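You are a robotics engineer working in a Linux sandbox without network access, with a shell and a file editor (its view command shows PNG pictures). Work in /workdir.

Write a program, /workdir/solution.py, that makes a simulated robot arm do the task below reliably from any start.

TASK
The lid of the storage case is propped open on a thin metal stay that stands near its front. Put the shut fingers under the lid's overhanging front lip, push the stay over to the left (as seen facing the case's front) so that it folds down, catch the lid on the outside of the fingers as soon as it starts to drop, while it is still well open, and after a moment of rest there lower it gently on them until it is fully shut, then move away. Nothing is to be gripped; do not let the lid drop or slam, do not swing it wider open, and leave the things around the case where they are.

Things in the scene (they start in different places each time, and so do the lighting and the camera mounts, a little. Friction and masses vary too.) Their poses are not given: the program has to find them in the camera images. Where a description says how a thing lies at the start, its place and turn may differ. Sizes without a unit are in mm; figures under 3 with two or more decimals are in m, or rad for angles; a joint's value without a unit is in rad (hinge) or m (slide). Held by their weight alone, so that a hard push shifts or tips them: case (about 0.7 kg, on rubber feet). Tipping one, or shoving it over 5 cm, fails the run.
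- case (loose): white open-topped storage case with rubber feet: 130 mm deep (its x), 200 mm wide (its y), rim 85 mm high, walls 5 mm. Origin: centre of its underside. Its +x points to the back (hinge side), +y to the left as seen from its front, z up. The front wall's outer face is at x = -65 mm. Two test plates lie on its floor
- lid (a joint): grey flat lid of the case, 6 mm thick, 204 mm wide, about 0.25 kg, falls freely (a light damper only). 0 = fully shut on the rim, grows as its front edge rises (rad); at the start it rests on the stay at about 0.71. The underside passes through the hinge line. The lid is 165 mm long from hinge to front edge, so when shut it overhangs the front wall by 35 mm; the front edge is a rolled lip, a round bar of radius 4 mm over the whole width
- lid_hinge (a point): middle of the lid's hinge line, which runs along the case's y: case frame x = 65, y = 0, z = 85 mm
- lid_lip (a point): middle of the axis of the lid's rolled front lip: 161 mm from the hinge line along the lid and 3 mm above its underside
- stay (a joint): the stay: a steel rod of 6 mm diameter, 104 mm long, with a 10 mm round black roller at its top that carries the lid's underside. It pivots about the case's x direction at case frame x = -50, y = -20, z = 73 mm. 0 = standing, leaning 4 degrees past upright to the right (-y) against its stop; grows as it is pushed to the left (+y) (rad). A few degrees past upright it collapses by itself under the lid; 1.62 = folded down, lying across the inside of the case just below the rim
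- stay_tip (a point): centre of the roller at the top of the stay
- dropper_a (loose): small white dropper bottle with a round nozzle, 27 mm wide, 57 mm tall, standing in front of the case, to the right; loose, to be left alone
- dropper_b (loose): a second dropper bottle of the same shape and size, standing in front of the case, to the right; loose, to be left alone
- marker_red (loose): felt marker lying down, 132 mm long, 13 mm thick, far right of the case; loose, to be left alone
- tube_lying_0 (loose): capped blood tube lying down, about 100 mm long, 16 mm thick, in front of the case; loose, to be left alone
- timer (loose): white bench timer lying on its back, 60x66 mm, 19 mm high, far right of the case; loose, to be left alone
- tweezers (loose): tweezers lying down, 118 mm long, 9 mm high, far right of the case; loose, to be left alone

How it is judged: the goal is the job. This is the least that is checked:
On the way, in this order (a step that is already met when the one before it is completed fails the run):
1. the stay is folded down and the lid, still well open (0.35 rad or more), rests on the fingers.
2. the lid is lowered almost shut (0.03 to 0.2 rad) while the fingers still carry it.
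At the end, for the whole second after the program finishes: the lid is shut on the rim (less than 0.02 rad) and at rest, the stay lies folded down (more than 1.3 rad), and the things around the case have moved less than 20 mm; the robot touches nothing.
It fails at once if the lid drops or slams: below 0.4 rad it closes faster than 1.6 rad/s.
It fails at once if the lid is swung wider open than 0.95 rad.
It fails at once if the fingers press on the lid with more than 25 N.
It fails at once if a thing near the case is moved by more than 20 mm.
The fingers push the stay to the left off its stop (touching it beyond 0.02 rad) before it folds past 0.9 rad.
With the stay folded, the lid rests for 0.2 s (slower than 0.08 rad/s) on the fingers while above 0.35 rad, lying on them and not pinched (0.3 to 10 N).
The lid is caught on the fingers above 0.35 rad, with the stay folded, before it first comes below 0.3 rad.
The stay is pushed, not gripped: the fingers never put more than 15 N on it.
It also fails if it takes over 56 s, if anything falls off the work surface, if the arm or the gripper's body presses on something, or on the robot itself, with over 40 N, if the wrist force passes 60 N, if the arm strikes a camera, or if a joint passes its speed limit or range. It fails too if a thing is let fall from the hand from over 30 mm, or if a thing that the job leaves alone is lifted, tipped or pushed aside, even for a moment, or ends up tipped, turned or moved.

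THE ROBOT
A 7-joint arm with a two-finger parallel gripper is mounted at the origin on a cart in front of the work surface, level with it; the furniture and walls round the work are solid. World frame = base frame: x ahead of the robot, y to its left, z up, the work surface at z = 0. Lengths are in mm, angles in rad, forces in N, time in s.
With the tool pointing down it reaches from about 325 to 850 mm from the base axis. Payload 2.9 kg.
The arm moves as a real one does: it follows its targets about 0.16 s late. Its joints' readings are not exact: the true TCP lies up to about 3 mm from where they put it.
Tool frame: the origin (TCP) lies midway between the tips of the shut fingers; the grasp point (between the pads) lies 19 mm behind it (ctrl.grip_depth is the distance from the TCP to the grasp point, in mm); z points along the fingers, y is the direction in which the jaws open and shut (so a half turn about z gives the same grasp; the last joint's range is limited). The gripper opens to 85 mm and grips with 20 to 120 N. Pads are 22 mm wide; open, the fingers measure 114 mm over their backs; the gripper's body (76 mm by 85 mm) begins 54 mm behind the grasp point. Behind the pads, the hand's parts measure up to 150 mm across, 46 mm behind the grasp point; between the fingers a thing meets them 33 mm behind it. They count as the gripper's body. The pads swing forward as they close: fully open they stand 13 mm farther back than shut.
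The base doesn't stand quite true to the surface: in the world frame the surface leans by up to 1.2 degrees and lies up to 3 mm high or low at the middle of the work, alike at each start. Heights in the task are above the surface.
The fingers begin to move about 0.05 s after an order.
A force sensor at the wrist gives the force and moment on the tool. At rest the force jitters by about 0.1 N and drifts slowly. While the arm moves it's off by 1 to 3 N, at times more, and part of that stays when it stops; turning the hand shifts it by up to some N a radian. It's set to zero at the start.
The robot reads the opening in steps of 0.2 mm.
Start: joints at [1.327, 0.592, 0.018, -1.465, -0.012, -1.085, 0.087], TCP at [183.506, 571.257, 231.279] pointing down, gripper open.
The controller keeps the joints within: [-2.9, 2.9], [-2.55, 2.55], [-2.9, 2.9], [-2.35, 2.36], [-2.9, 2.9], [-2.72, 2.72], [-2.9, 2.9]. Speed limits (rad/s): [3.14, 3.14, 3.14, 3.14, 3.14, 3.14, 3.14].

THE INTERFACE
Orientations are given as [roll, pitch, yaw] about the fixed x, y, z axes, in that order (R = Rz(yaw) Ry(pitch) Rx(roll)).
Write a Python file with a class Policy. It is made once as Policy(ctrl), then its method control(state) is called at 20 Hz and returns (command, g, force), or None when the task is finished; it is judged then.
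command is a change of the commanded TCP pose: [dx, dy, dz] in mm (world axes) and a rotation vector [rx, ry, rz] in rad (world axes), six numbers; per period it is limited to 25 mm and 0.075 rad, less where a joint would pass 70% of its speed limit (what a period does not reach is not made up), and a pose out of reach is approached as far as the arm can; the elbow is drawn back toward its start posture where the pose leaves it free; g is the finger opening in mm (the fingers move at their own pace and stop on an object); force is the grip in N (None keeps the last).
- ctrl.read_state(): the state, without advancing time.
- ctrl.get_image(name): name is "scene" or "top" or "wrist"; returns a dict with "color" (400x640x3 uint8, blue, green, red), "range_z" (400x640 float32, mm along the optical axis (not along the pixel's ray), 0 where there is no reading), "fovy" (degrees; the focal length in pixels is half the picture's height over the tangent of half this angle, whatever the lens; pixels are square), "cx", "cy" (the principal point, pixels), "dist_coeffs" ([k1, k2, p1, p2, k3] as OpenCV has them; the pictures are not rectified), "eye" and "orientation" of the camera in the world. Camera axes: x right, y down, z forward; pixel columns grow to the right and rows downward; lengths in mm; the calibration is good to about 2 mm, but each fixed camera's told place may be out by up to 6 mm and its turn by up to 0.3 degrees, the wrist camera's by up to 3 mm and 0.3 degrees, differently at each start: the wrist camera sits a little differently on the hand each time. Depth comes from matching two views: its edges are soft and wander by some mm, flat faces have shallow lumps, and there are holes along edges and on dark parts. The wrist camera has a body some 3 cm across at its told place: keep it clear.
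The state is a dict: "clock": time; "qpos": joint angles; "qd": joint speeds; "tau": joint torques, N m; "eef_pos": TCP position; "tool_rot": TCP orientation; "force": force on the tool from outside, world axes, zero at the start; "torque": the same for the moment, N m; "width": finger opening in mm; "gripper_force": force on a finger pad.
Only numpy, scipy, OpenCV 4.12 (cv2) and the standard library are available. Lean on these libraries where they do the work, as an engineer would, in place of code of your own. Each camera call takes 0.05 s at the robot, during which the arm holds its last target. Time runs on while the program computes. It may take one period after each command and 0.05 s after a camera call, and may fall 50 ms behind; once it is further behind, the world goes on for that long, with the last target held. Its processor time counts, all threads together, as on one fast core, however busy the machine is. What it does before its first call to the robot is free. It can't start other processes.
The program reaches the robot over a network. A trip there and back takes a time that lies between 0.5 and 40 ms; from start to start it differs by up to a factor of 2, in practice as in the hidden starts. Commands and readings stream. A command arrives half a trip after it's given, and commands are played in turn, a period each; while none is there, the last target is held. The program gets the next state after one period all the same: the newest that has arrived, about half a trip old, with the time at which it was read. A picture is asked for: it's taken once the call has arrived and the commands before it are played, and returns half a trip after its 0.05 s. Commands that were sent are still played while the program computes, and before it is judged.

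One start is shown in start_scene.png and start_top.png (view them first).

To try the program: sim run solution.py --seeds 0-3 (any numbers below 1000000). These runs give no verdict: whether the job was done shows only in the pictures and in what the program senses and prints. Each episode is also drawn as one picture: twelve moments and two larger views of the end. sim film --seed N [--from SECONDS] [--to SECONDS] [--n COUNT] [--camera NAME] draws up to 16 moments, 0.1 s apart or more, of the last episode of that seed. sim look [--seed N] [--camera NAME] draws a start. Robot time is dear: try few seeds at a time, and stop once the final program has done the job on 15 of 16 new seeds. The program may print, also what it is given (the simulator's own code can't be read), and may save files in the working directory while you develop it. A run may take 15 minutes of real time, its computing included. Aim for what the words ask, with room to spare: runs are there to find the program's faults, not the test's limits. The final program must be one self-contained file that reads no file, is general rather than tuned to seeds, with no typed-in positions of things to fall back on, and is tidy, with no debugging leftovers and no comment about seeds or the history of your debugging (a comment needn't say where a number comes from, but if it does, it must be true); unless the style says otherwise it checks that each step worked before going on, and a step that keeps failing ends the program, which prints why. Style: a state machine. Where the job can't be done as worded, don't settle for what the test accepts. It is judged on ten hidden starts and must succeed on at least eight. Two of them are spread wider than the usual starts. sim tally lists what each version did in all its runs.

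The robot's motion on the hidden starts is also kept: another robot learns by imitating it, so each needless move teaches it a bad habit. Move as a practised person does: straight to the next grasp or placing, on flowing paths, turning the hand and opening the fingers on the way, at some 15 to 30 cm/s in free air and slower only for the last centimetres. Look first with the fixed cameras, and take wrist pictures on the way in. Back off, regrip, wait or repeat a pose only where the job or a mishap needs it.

View /workdir/start_scene.png

View /workdir/start_top.png

```bash
cd /workdir; ls -la; sim --help; sim run --help; sim look --help; sim film --help; nproc; python3 -c "import numpy, scipy, cv2; print(numpy.__version__, scipy.__version__, cv2.__version__)"; python3 -c "import matplotlib"
```

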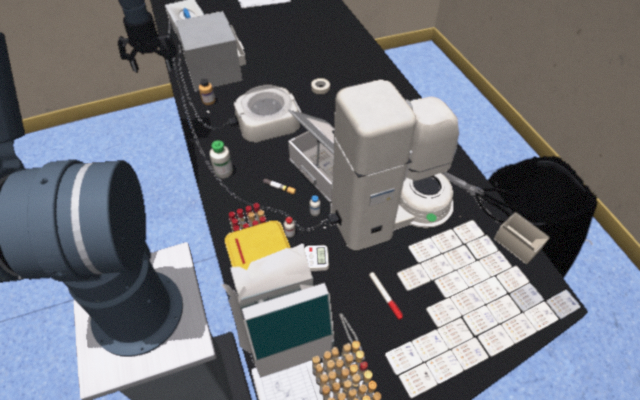

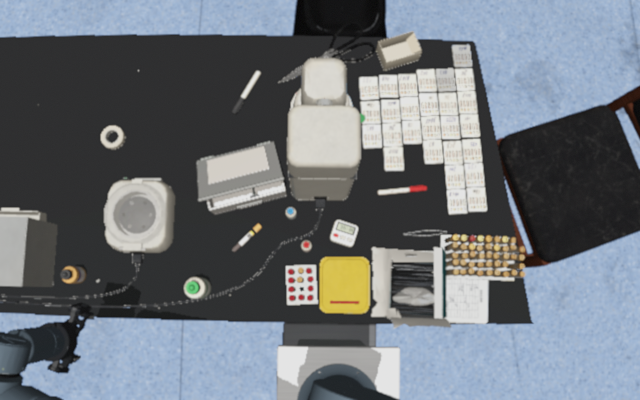

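```text
total 736
drwxr-xr-x  3 agent agent   4096 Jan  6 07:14 .
drwxr-xr-x 23 root  root    4096 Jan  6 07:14 ..
drwxr-xr-x  2 agent agent   4096 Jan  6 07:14 pics
-rw-r--r--  1 agent agent 425185 Jan  1  1970 start_scene.png
-rw-r--r--  1 agent agent 312910 Jan  1  1970 start_top.png
usage: sim [-h] {run,look,film,tally} ...

positional arguments:
  {run,look,film,tally}

options:
  -h, --help            show this help message and exit
usage: sim run [-h] [--seeds SEEDS] [--film] program

positional arguments:
  program

options:
  -h, --help     show this help message and exit
  --seeds SEEDS
  --film
usage: sim look [-h] [--seed SEED] [--camera CAMERA]

options:
  -h, --help       show this help message and exit
  --seed SEED
  --camera CAMERA
usage: sim film [-h] [--seed SEED] [--from START] [--to STOP] [--n N]
                [--camera CAMERA]

options:
  -h, --help       show this help message and exit
  --seed SEED
  --from START
  --to STOP
  --n N
  --camera CAMERA
4
2.3.5 1.16.1 4.12.0
Traceback (most recent call last):
  File "<string>", line 1, in <module>
    import matplotlib
ModuleNotFoundError: No module named 'matplotlib'
```

```bash
cd /workdir; for s in 0 1 2; do sim look --seed $s --camera top; done; sim look --seed 0 --camera wrist; ls pics
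cat > cap.py <<'E'
import numpy as np, pickle, time
class Policy:
    def __init__(s,ctrl):
        s.c=ctrl
    def control(s,st):
        d={n:s.c.get_image(n) for n in ("scene","top","wrist")}
        d['st']=st
        print(st, s.c.grip_depth, [a for a in dir(s.c) if a[0]!='_'])
        for n in ("scene","top","wrist"): print(n,{k:v for k,v in d[n].items() if k not in('color','range_z')})
        import os
        i=0
        while os.path.exists(f'/workdir/cap_{i}.pkl'): i+=1
        pickle.dump(d,open(f'/workdir/cap_{i}.pkl','wb'))
        return None
E
sim run cap.py --seeds 0-3; ls
```

```text
picture: /workdir/pics/look_1.png
picture: /workdir/pics/look_2.png
picture: /workdir/pics/look_3.png
picture: /workdir/pics/look_4.png
look_1.png
look_2.png
look_3.png
look_4.png
seed 0: ran (1.52 s)
  peaks (forces smoothed over 0.04 s; joint_speed as a share of its limit): {'wrist_N': 0.15, 'joint_speed': 0.0}
  printed:
    {'clock': 0.0, 'qpos': array([ 1.32674374,  0.59200853,  0.02002805, -1.47127932, -0.01048566,
           -1.08489889,  0.08721743]), 'qd': array([-8.14309721e-03, -2.16952512e-03, -6.39295703e-03,  7.33137411e-04,
            5.63374549e-04,  3.22242557e-03,  7.72049203e-05]), 'tau': array([-1.27618411e+00, -1.26755740e+02, -7.27710885e+00,  2.25884449e+01,
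           -1.81479212e+00, -2.40124520e-02,  2.10363145e-02]), 'eef_pos': array([181.36926703, 568.46700912, 228.88296362]), 'tool_rot': array([-3.14022789,  0.00661274,  1.26110188]), 'force': array([0., 0., 0.]), 'torque': array([-0.00179746, -0.00116266, -0.00270366]), 'gripper_force': 0.0, 'width': 85.36} 18.700000000000003 ['MotionError', 'get_image', 'grip_depth', 'read_state']
    scene {'fovy': 47.76048348378169, 'cx': 324.2781907846269, 'cy': 196.59018630235948, 'dist_coeffs': array([-0.08984484,  0.        ,  0.        ,  0.        ,  0.        ]), 'eye': array([ 246.30198207, -593.64884811,  974.10928193]), 'orientation': array([-2.45491102,  0.03373601, -0.40696915])}
    top {'fovy': 40.514313716080515, 'cx': 319.39476701894756, 'cy': 200.7868235413992, 'dist_coeffs': array([-0.12277687,  0.        ,  0.        ,  0.        ,  0.        ]), 'eye': array([ 320.76171982,   69.61537647, 1437.2230028 ]), 'orientation': array([-2.98931476,  0.00413946, -1.56819393])}
    wrist {'fovy': 50.988918965750294, 'cx': 315.88003485409143, 'cy': 200.22923733299731, 'dist_coeffs': array([-0.1039713,  0.       ,  0.       ,  0.       ,  0.       ]), 'eye': array([187.47357829, 637.90501753, 371.04609837]), 'orientation': array([ 2.86474265e+00,  1.12885982e-03, -3.09499325e-01])}
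seed 1: ran (1.56 s)
  peaks (forces smoothed over 0.04 s; joint_speed as a share of its limit): {'wrist_N': 0.15, 'joint_speed': 0.0}
  printed:
    {'clock': 0.0, 'qpos': array([ 1.32675498,  0.59201884,  0.02001237, -1.47129051, -0.01048249,
           -1.08486915,  0.08719521]), 'qd': array([-0.0077484 , -0.00116713, -0.00124333,  0.00306816,  0.00090219,
            0.00117363,  0.00085049]), 'tau': array([-1.27313555e+00, -1.26733056e+02, -7.26620376e+00,  2.26154478e+01,
           -1.79458538e+00, -1.53001536e-02,  2.06811419e-02]), 'eef_pos': array([181.37068612, 568.4680712 , 228.8743365 ]), 'tool_rot': array([-3.1402327 ,  0.00660419,  1.26112087]), 'force': array([0., 0., 0.]), 'torque': array([ 0.002668  , -0.00610427,  0.00180601]), 'gripper_force': 0.0, 'width': 85.36} 18.700000000000003 ['MotionError', 'get_image', 'grip_depth', 'read_state']
    scene {'fovy': 47.76048348378169, 'cx': 324.2781907846269, 'cy': 196.59018630235948, 'dist_coeffs': array([-0.08984484,  0.        ,  0.        ,  0.        ,  0.        ]), 'eye': array([ 262.50028846, -575.28067853,  976.72774961]), 'orientation': array([-2.4487745 ,  0.01345626, -0.41014927])}
    top {'fovy': 40.514313716080515, 'cx': 319.39476701894756, 'cy': 200.7868235413992, 'dist_coeffs': array([-0.12277687,  0.        ,  0.        ,  0.        ,  0.        ]), 'eye': array([ 320.49148149,   58.9532542 , 1432.6744821 ]), 'orientation': array([-3.01392073e+00,  2.08499278e-03, -1.58992830e+00])}
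    wrist {'fovy': 50.988918965750294, 'cx': 315.88003485409143, 'cy': 200.22923733299731, 'dist_coeffs': array([-0.1039713,  0.       ,  0.       ,  0.       ,  0.       ]), 'eye': array([187.58945927, 637.86215824, 371.06493368]), 'orientation': array([ 2.86475874e+00,  1.06186022e-03, -3.09667472e-01])}
seed 2: ran (1.54 s)
  peaks (forces smoothed over 0.04 s; joint_speed as a share of its limit): {'wrist_N': 0.15, 'joint_speed': 0.0}
  printed:
    {'clock': 0.0, 'qpos': array([ 1.32677012,  0.59201922,  0.0200196 , -1.47128037, -0.01049472,
           -1.08486013,  0.0872027 ]), 'qd': array([-3.76139161e-03, -9.02055962e-05, -2.54003223e-03, -1.23461979e-03,
            5.68987337e-04, -2.03598943e-04,  1.61469027e-05]), 'tau': array([-1.27659334e+00, -1.26753877e+02, -7.30010700e+00,  2.25881975e+01,
           -1.80857756e+00, -2.24729118e-02, -3.50016786e-03]), 'eef_pos': array([181.36414305, 568.48072555, 228.87752988]), 'tool_rot': array([-3.14023786,  0.00658481,  1.26114013]), 'force': array([0., 0., 0.]), 'torque': array([ 0.00067193,  0.00350549, -0.00190922]), 'gripper_force': 0.0, 'width': 85.36} 18.700000000000003 ['MotionError', 'get_image', 'grip_depth', 'read_state']
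    scene {'fovy': 47.76048348378169, 'cx': 324.2781907846269, 'cy': 196.59018630235948, 'dist_coeffs': array([-0.08984484,  0.        ,  0.        ,  0.        ,  0.        ]), 'eye': array([ 241.72566844, -594.00313106,  982.74692824]), 'orientation': array([-2.45898567,  0.00857887, -0.39527811])}
    top {'fovy': 40.514313716080515, 'cx': 319.39476701894756, 'cy': 200.7868235413992, 'dist_coeffs': array([-0.12277687,  0.        ,  0.        ,  0.        ,  0.        ]), 'eye': array([ 307.06092192,   51.2463932 , 1461.63516373]), 'orientation': array([-2.99394551,  0.01344583, -1.60002559])}
    wrist {'fovy': 50.988918965750294, 'cx': 315.88003485409143, 'cy': 200.22923733299731, 'dist_coeffs': array([-0.1039713,  0.       ,  0.       ,  0.       ,  0.       ]), 'eye': array([187.53052881, 637.88498272, 371.0577432 ]), 'orientation': array([ 2.86475496e+00,  1.09630569e-03, -3.09579480e-01])}
seed 3: ran (1.52 s)
  peaks (forces smoothed over 0.04 s; joint_speed as a share of its limit): {'wrist_N': 0.15, 'joint_speed': 0.0}
  printed:
    {'clock': 0.0, 'qpos': array([ 1.32675921,  0.5920172 ,  0.02000837, -1.47128164, -0.01046736,
           -1.08487507,  0.08720625]), 'qd': array([-0.0051703 ,  0.0004425 , -0.00469023, -0.00060618, -0.00073869,
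           -0.00251747, -0.00033584]), 'tau': array([-1.25356302e+00, -1.26744190e+02, -7.28826386e+00,  2.25674811e+01,
           -1.80916731e+00, -9.30646856e-03,  2.54154186e-02]), 'eef_pos': array([181.3662579 , 568.47106153, 228.87761822]), 'tool_rot': array([-3.14022139,  0.00660067,  1.26110357]), 'force': array([0., 0., 0.]), 'torque': array([-0.00177567, -0.0024685 , -0.00377477]), 'gripper_force': 0.0, 'width': 85.36} 18.700000000000003 ['MotionError', 'get_image', 'grip_depth', 'read_state']
    scene {'fovy': 47.76048348378169, 'cx': 324.2781907846269, 'cy': 196.59018630235948, 'dist_coeffs': array([-0.08984484,  0.        ,  0.        ,  0.        ,  0.        ]), 'eye': array([ 251.32239562, -582.35380234,  986.98594154]), 'orientation': array([-2.44835259, -0.00610241, -0.36028861])}
    top {'fovy': 40.514313716080515, 'cx': 319.39476701894756, 'cy': 200.7868235413992, 'dist_coeffs': array([-0.12277687,  0.        ,  0.        ,  0.        ,  0.        ]), 'eye': array([ 322.25811078,   50.8528204 , 1456.39284065]), 'orientation': array([-3.00674846,  0.01070586, -1.58326192])}
    wrist {'fovy': 50.988918965750294, 'cx': 315.88003485409143, 'cy': 200.22923733299731, 'dist_coeffs': array([-0.1039713,  0.       ,  0.       ,  0.       ,  0.       ]), 'eye': array([187.50007289, 637.89590446, 371.05216107]), 'orientation': array([ 2.86474990e+00,  1.11358401e-03, -3.09536714e-01])}
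4 run
cap.py
cap_0.pkl
cap_1.pkl
cap_2.pkl
cap_3.pkl
pics
start_scene.png
start_top.png
```

```bash
cd /workdir; ls pics; python3 -c "
import pickle,cv2,numpy as np
rows=[]
for i in range(4):
    d=pickle.load(open(f'cap_{i}.pkl','rb'))
    rows.append(np.hstack([d[n]['color'] for n in ('scene','top')]))
cv2.imwrite('v.png',np.vstack(rows))
rows=[]
for i in range(2):
    d=pickle.load(open(f'cap_{i}.pkl','rb'))
    t=d['top']; z=t['range_z']
    zc=cv2.applyColorMap(np.clip((1500-z)/300*255,0,255).astype(np.uint8),cv2.COLORMAP_JET); zc[z==0]=0
    rows.append(cv2.resize(np.hstack([t['color'][100:280,140:380],zc[100:280,140:380]]),None,fx=3,fy=3,interpolation=cv2.INTER_NEAREST))
cv2.imwrite('v2.png',np.vstack(rows))
"
```

View /workdir/v.png

View /workdir/v2.png

View /workdir/pics/look_4.png

```text
look_1.png
look_2.png
look_3.png
look_4.png
```

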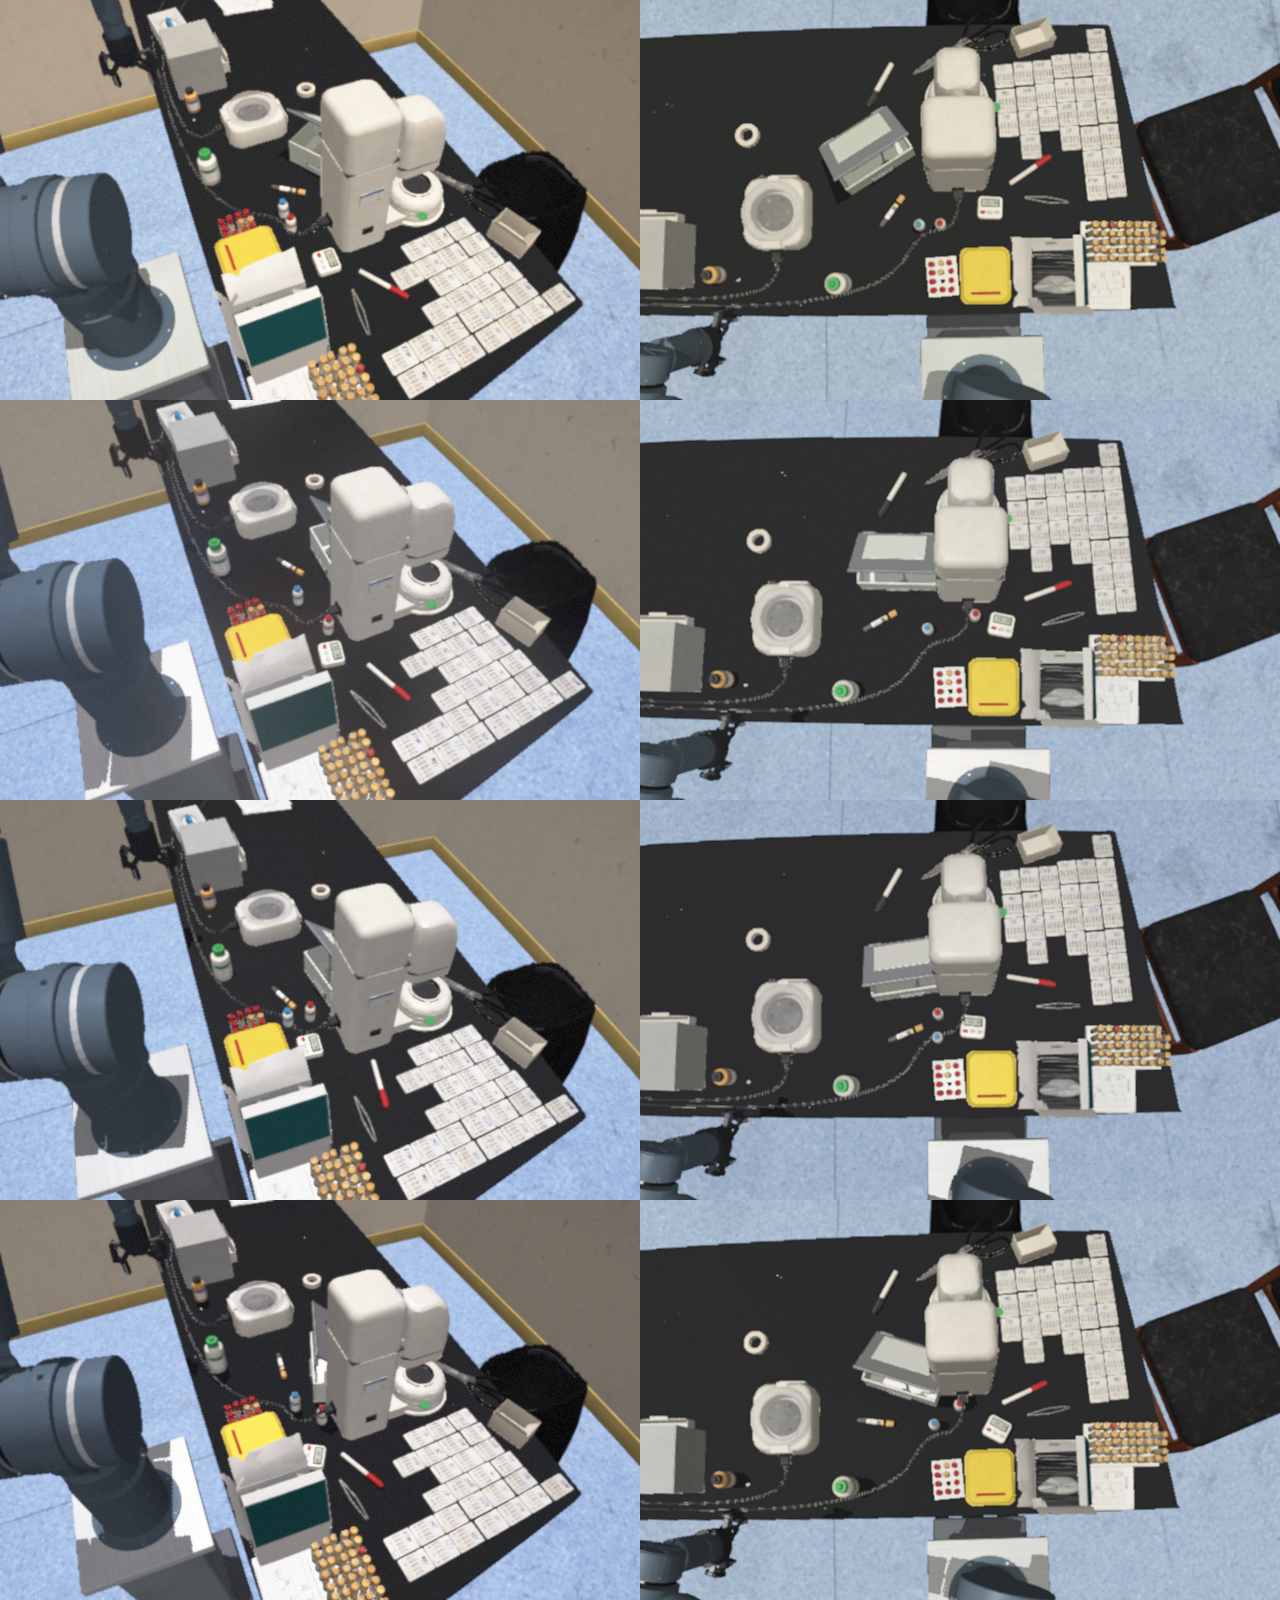

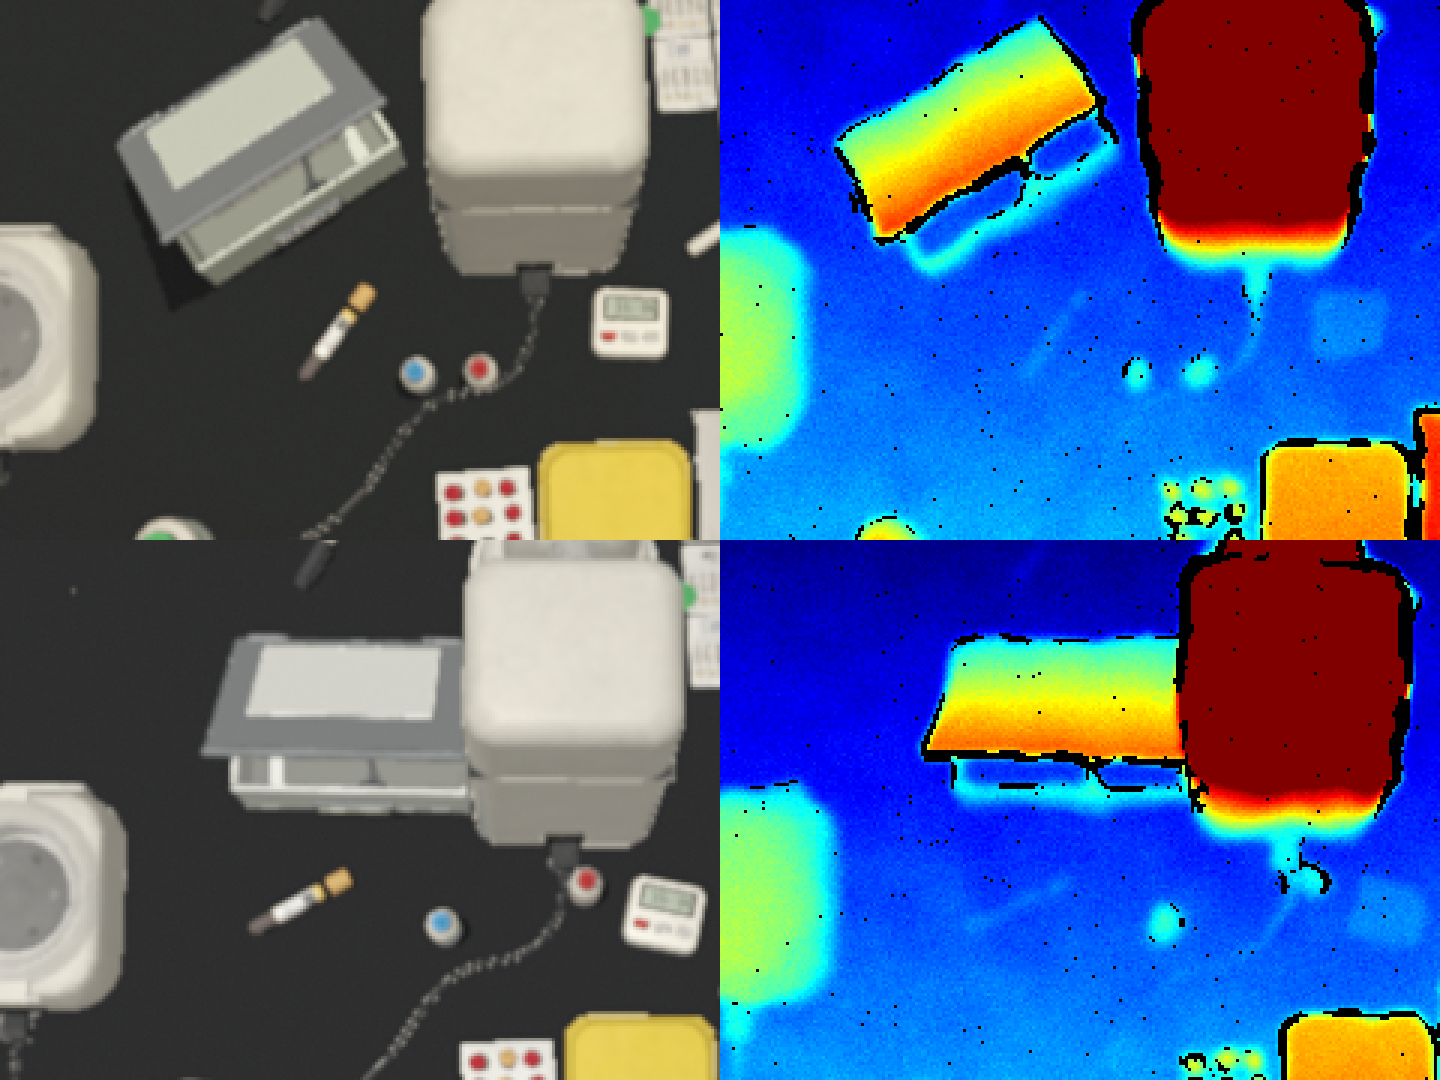

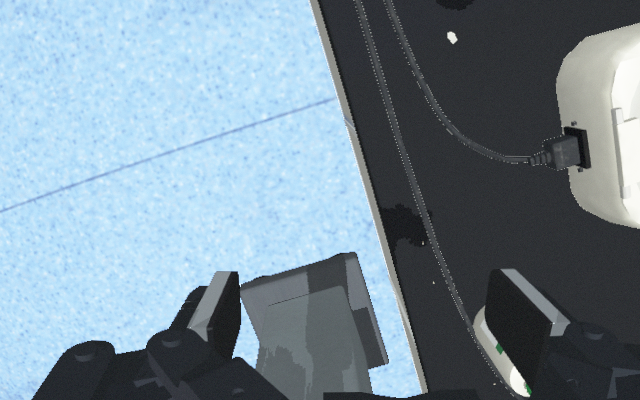

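```bash
cd /workdir; cat > util.py <<'E'
import numpy as np, cv2, pickle
from scipy.spatial.transform import Rotation as Rot
def cloud(im):
    z=im['range_z'];h,w=z.shape
    f=h/2/np.tan(np.radians(im['fovy'])/2)
    K=np.array([[f,0,im['cx']],[0,f,im['cy']],[0,0,1]])
    u,v=np.meshgrid(np.arange(w),np.arange(h))
    n=cv2.undistortPoints(np.stack([u,v],-1).reshape(-1,1,2).astype(np.float32),K,np.array(im['dist_coeffs'])).reshape(h,w,2)
    P=np.dstack([n*z[...,None],z])
    R=Rot.from_euler('xyz',im['orientation']).as_matrix()
    return P@R.T+im['eye'], z>0
E
python3 -c "
from util import *
out=[]
for i in (0,3):
    d=pickle.load(open(f'cap_{i}.pkl','rb'))
    H=np.full((250,330),-50.)
    for n in ('top','scene'):
        P,ok=cloud(d[n]);P=P[ok]
        r=((900-P[:,0])/4).astype(int);c=((820-P[:,1])/4).astype(int)
        m=(r>=0)&(r<250)&(c>=0)&(c<330)
        np.maximum.at(H,(r[m],c[m]),P[m,2])
    im=cv2.applyColorMap(np.clip(H/400*255,0,255).astype(np.uint8),cv2.COLORMAP_TURBO);im[H<-30]=0
    im=cv2.resize(im,None,fx=4,fy=4,interpolation=cv2.INTER_NEAREST)
    for x in range(0,900,100): cv2.line(im,(0,900-x),(1320,900-x),(120,120,120));cv2.putText(im,str(x),(0,900-x),0,.5,(255,255,255))
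    for y in range(-400,801,100): cv2.line(im,(820-y,0),(820-y,1000),(120,120,120));cv2.putText(im,str(y),(820-y,115),0,.5,(255,255,255))
    for (x,y) in [(550,30),(300,0),(300,60),(290,-150),(290,270),(450,420),(300,620),(320,530),(250,-100),(300,-100),(240,-170)]:
        r=(900-x)//4;c=(820-y)//4;h=H[r-4:r+5,c-4:c+5].max();cv2.putText(im,'%d'%h,(820-y,900-x),0,.5,(255,255,255),2)
    out.append(im[100:820])
cv2.imwrite('v.png',np.vstack(out))
st=d['st'];R=Rot.from_euler('xyz',st['tool_rot']).as_matrix();print(R)
print(R.T@(d['wrist']['eye']-st['eef_pos']));print(R.T@Rot.from_euler('xyz',d['wrist']['orientation']).as_matrix())
"
```

View /workdir/v.png

```text
[[ 0.3047246   0.9524348  -0.00329693]
 [ 0.95241774 -0.30473942 -0.00585872]
 [-0.00658476 -0.00135476 -0.9999774 ]]
[  67.04467317  -15.46975295 -142.60395095]
[[ 8.39348387e-05 -9.63703385e-01 -2.66975241e-01]
 [ 9.99999963e-01  1.17379737e-05  2.72021144e-04]
 [-2.59013949e-04 -2.66975254e-01  9.63703350e-01]]
```

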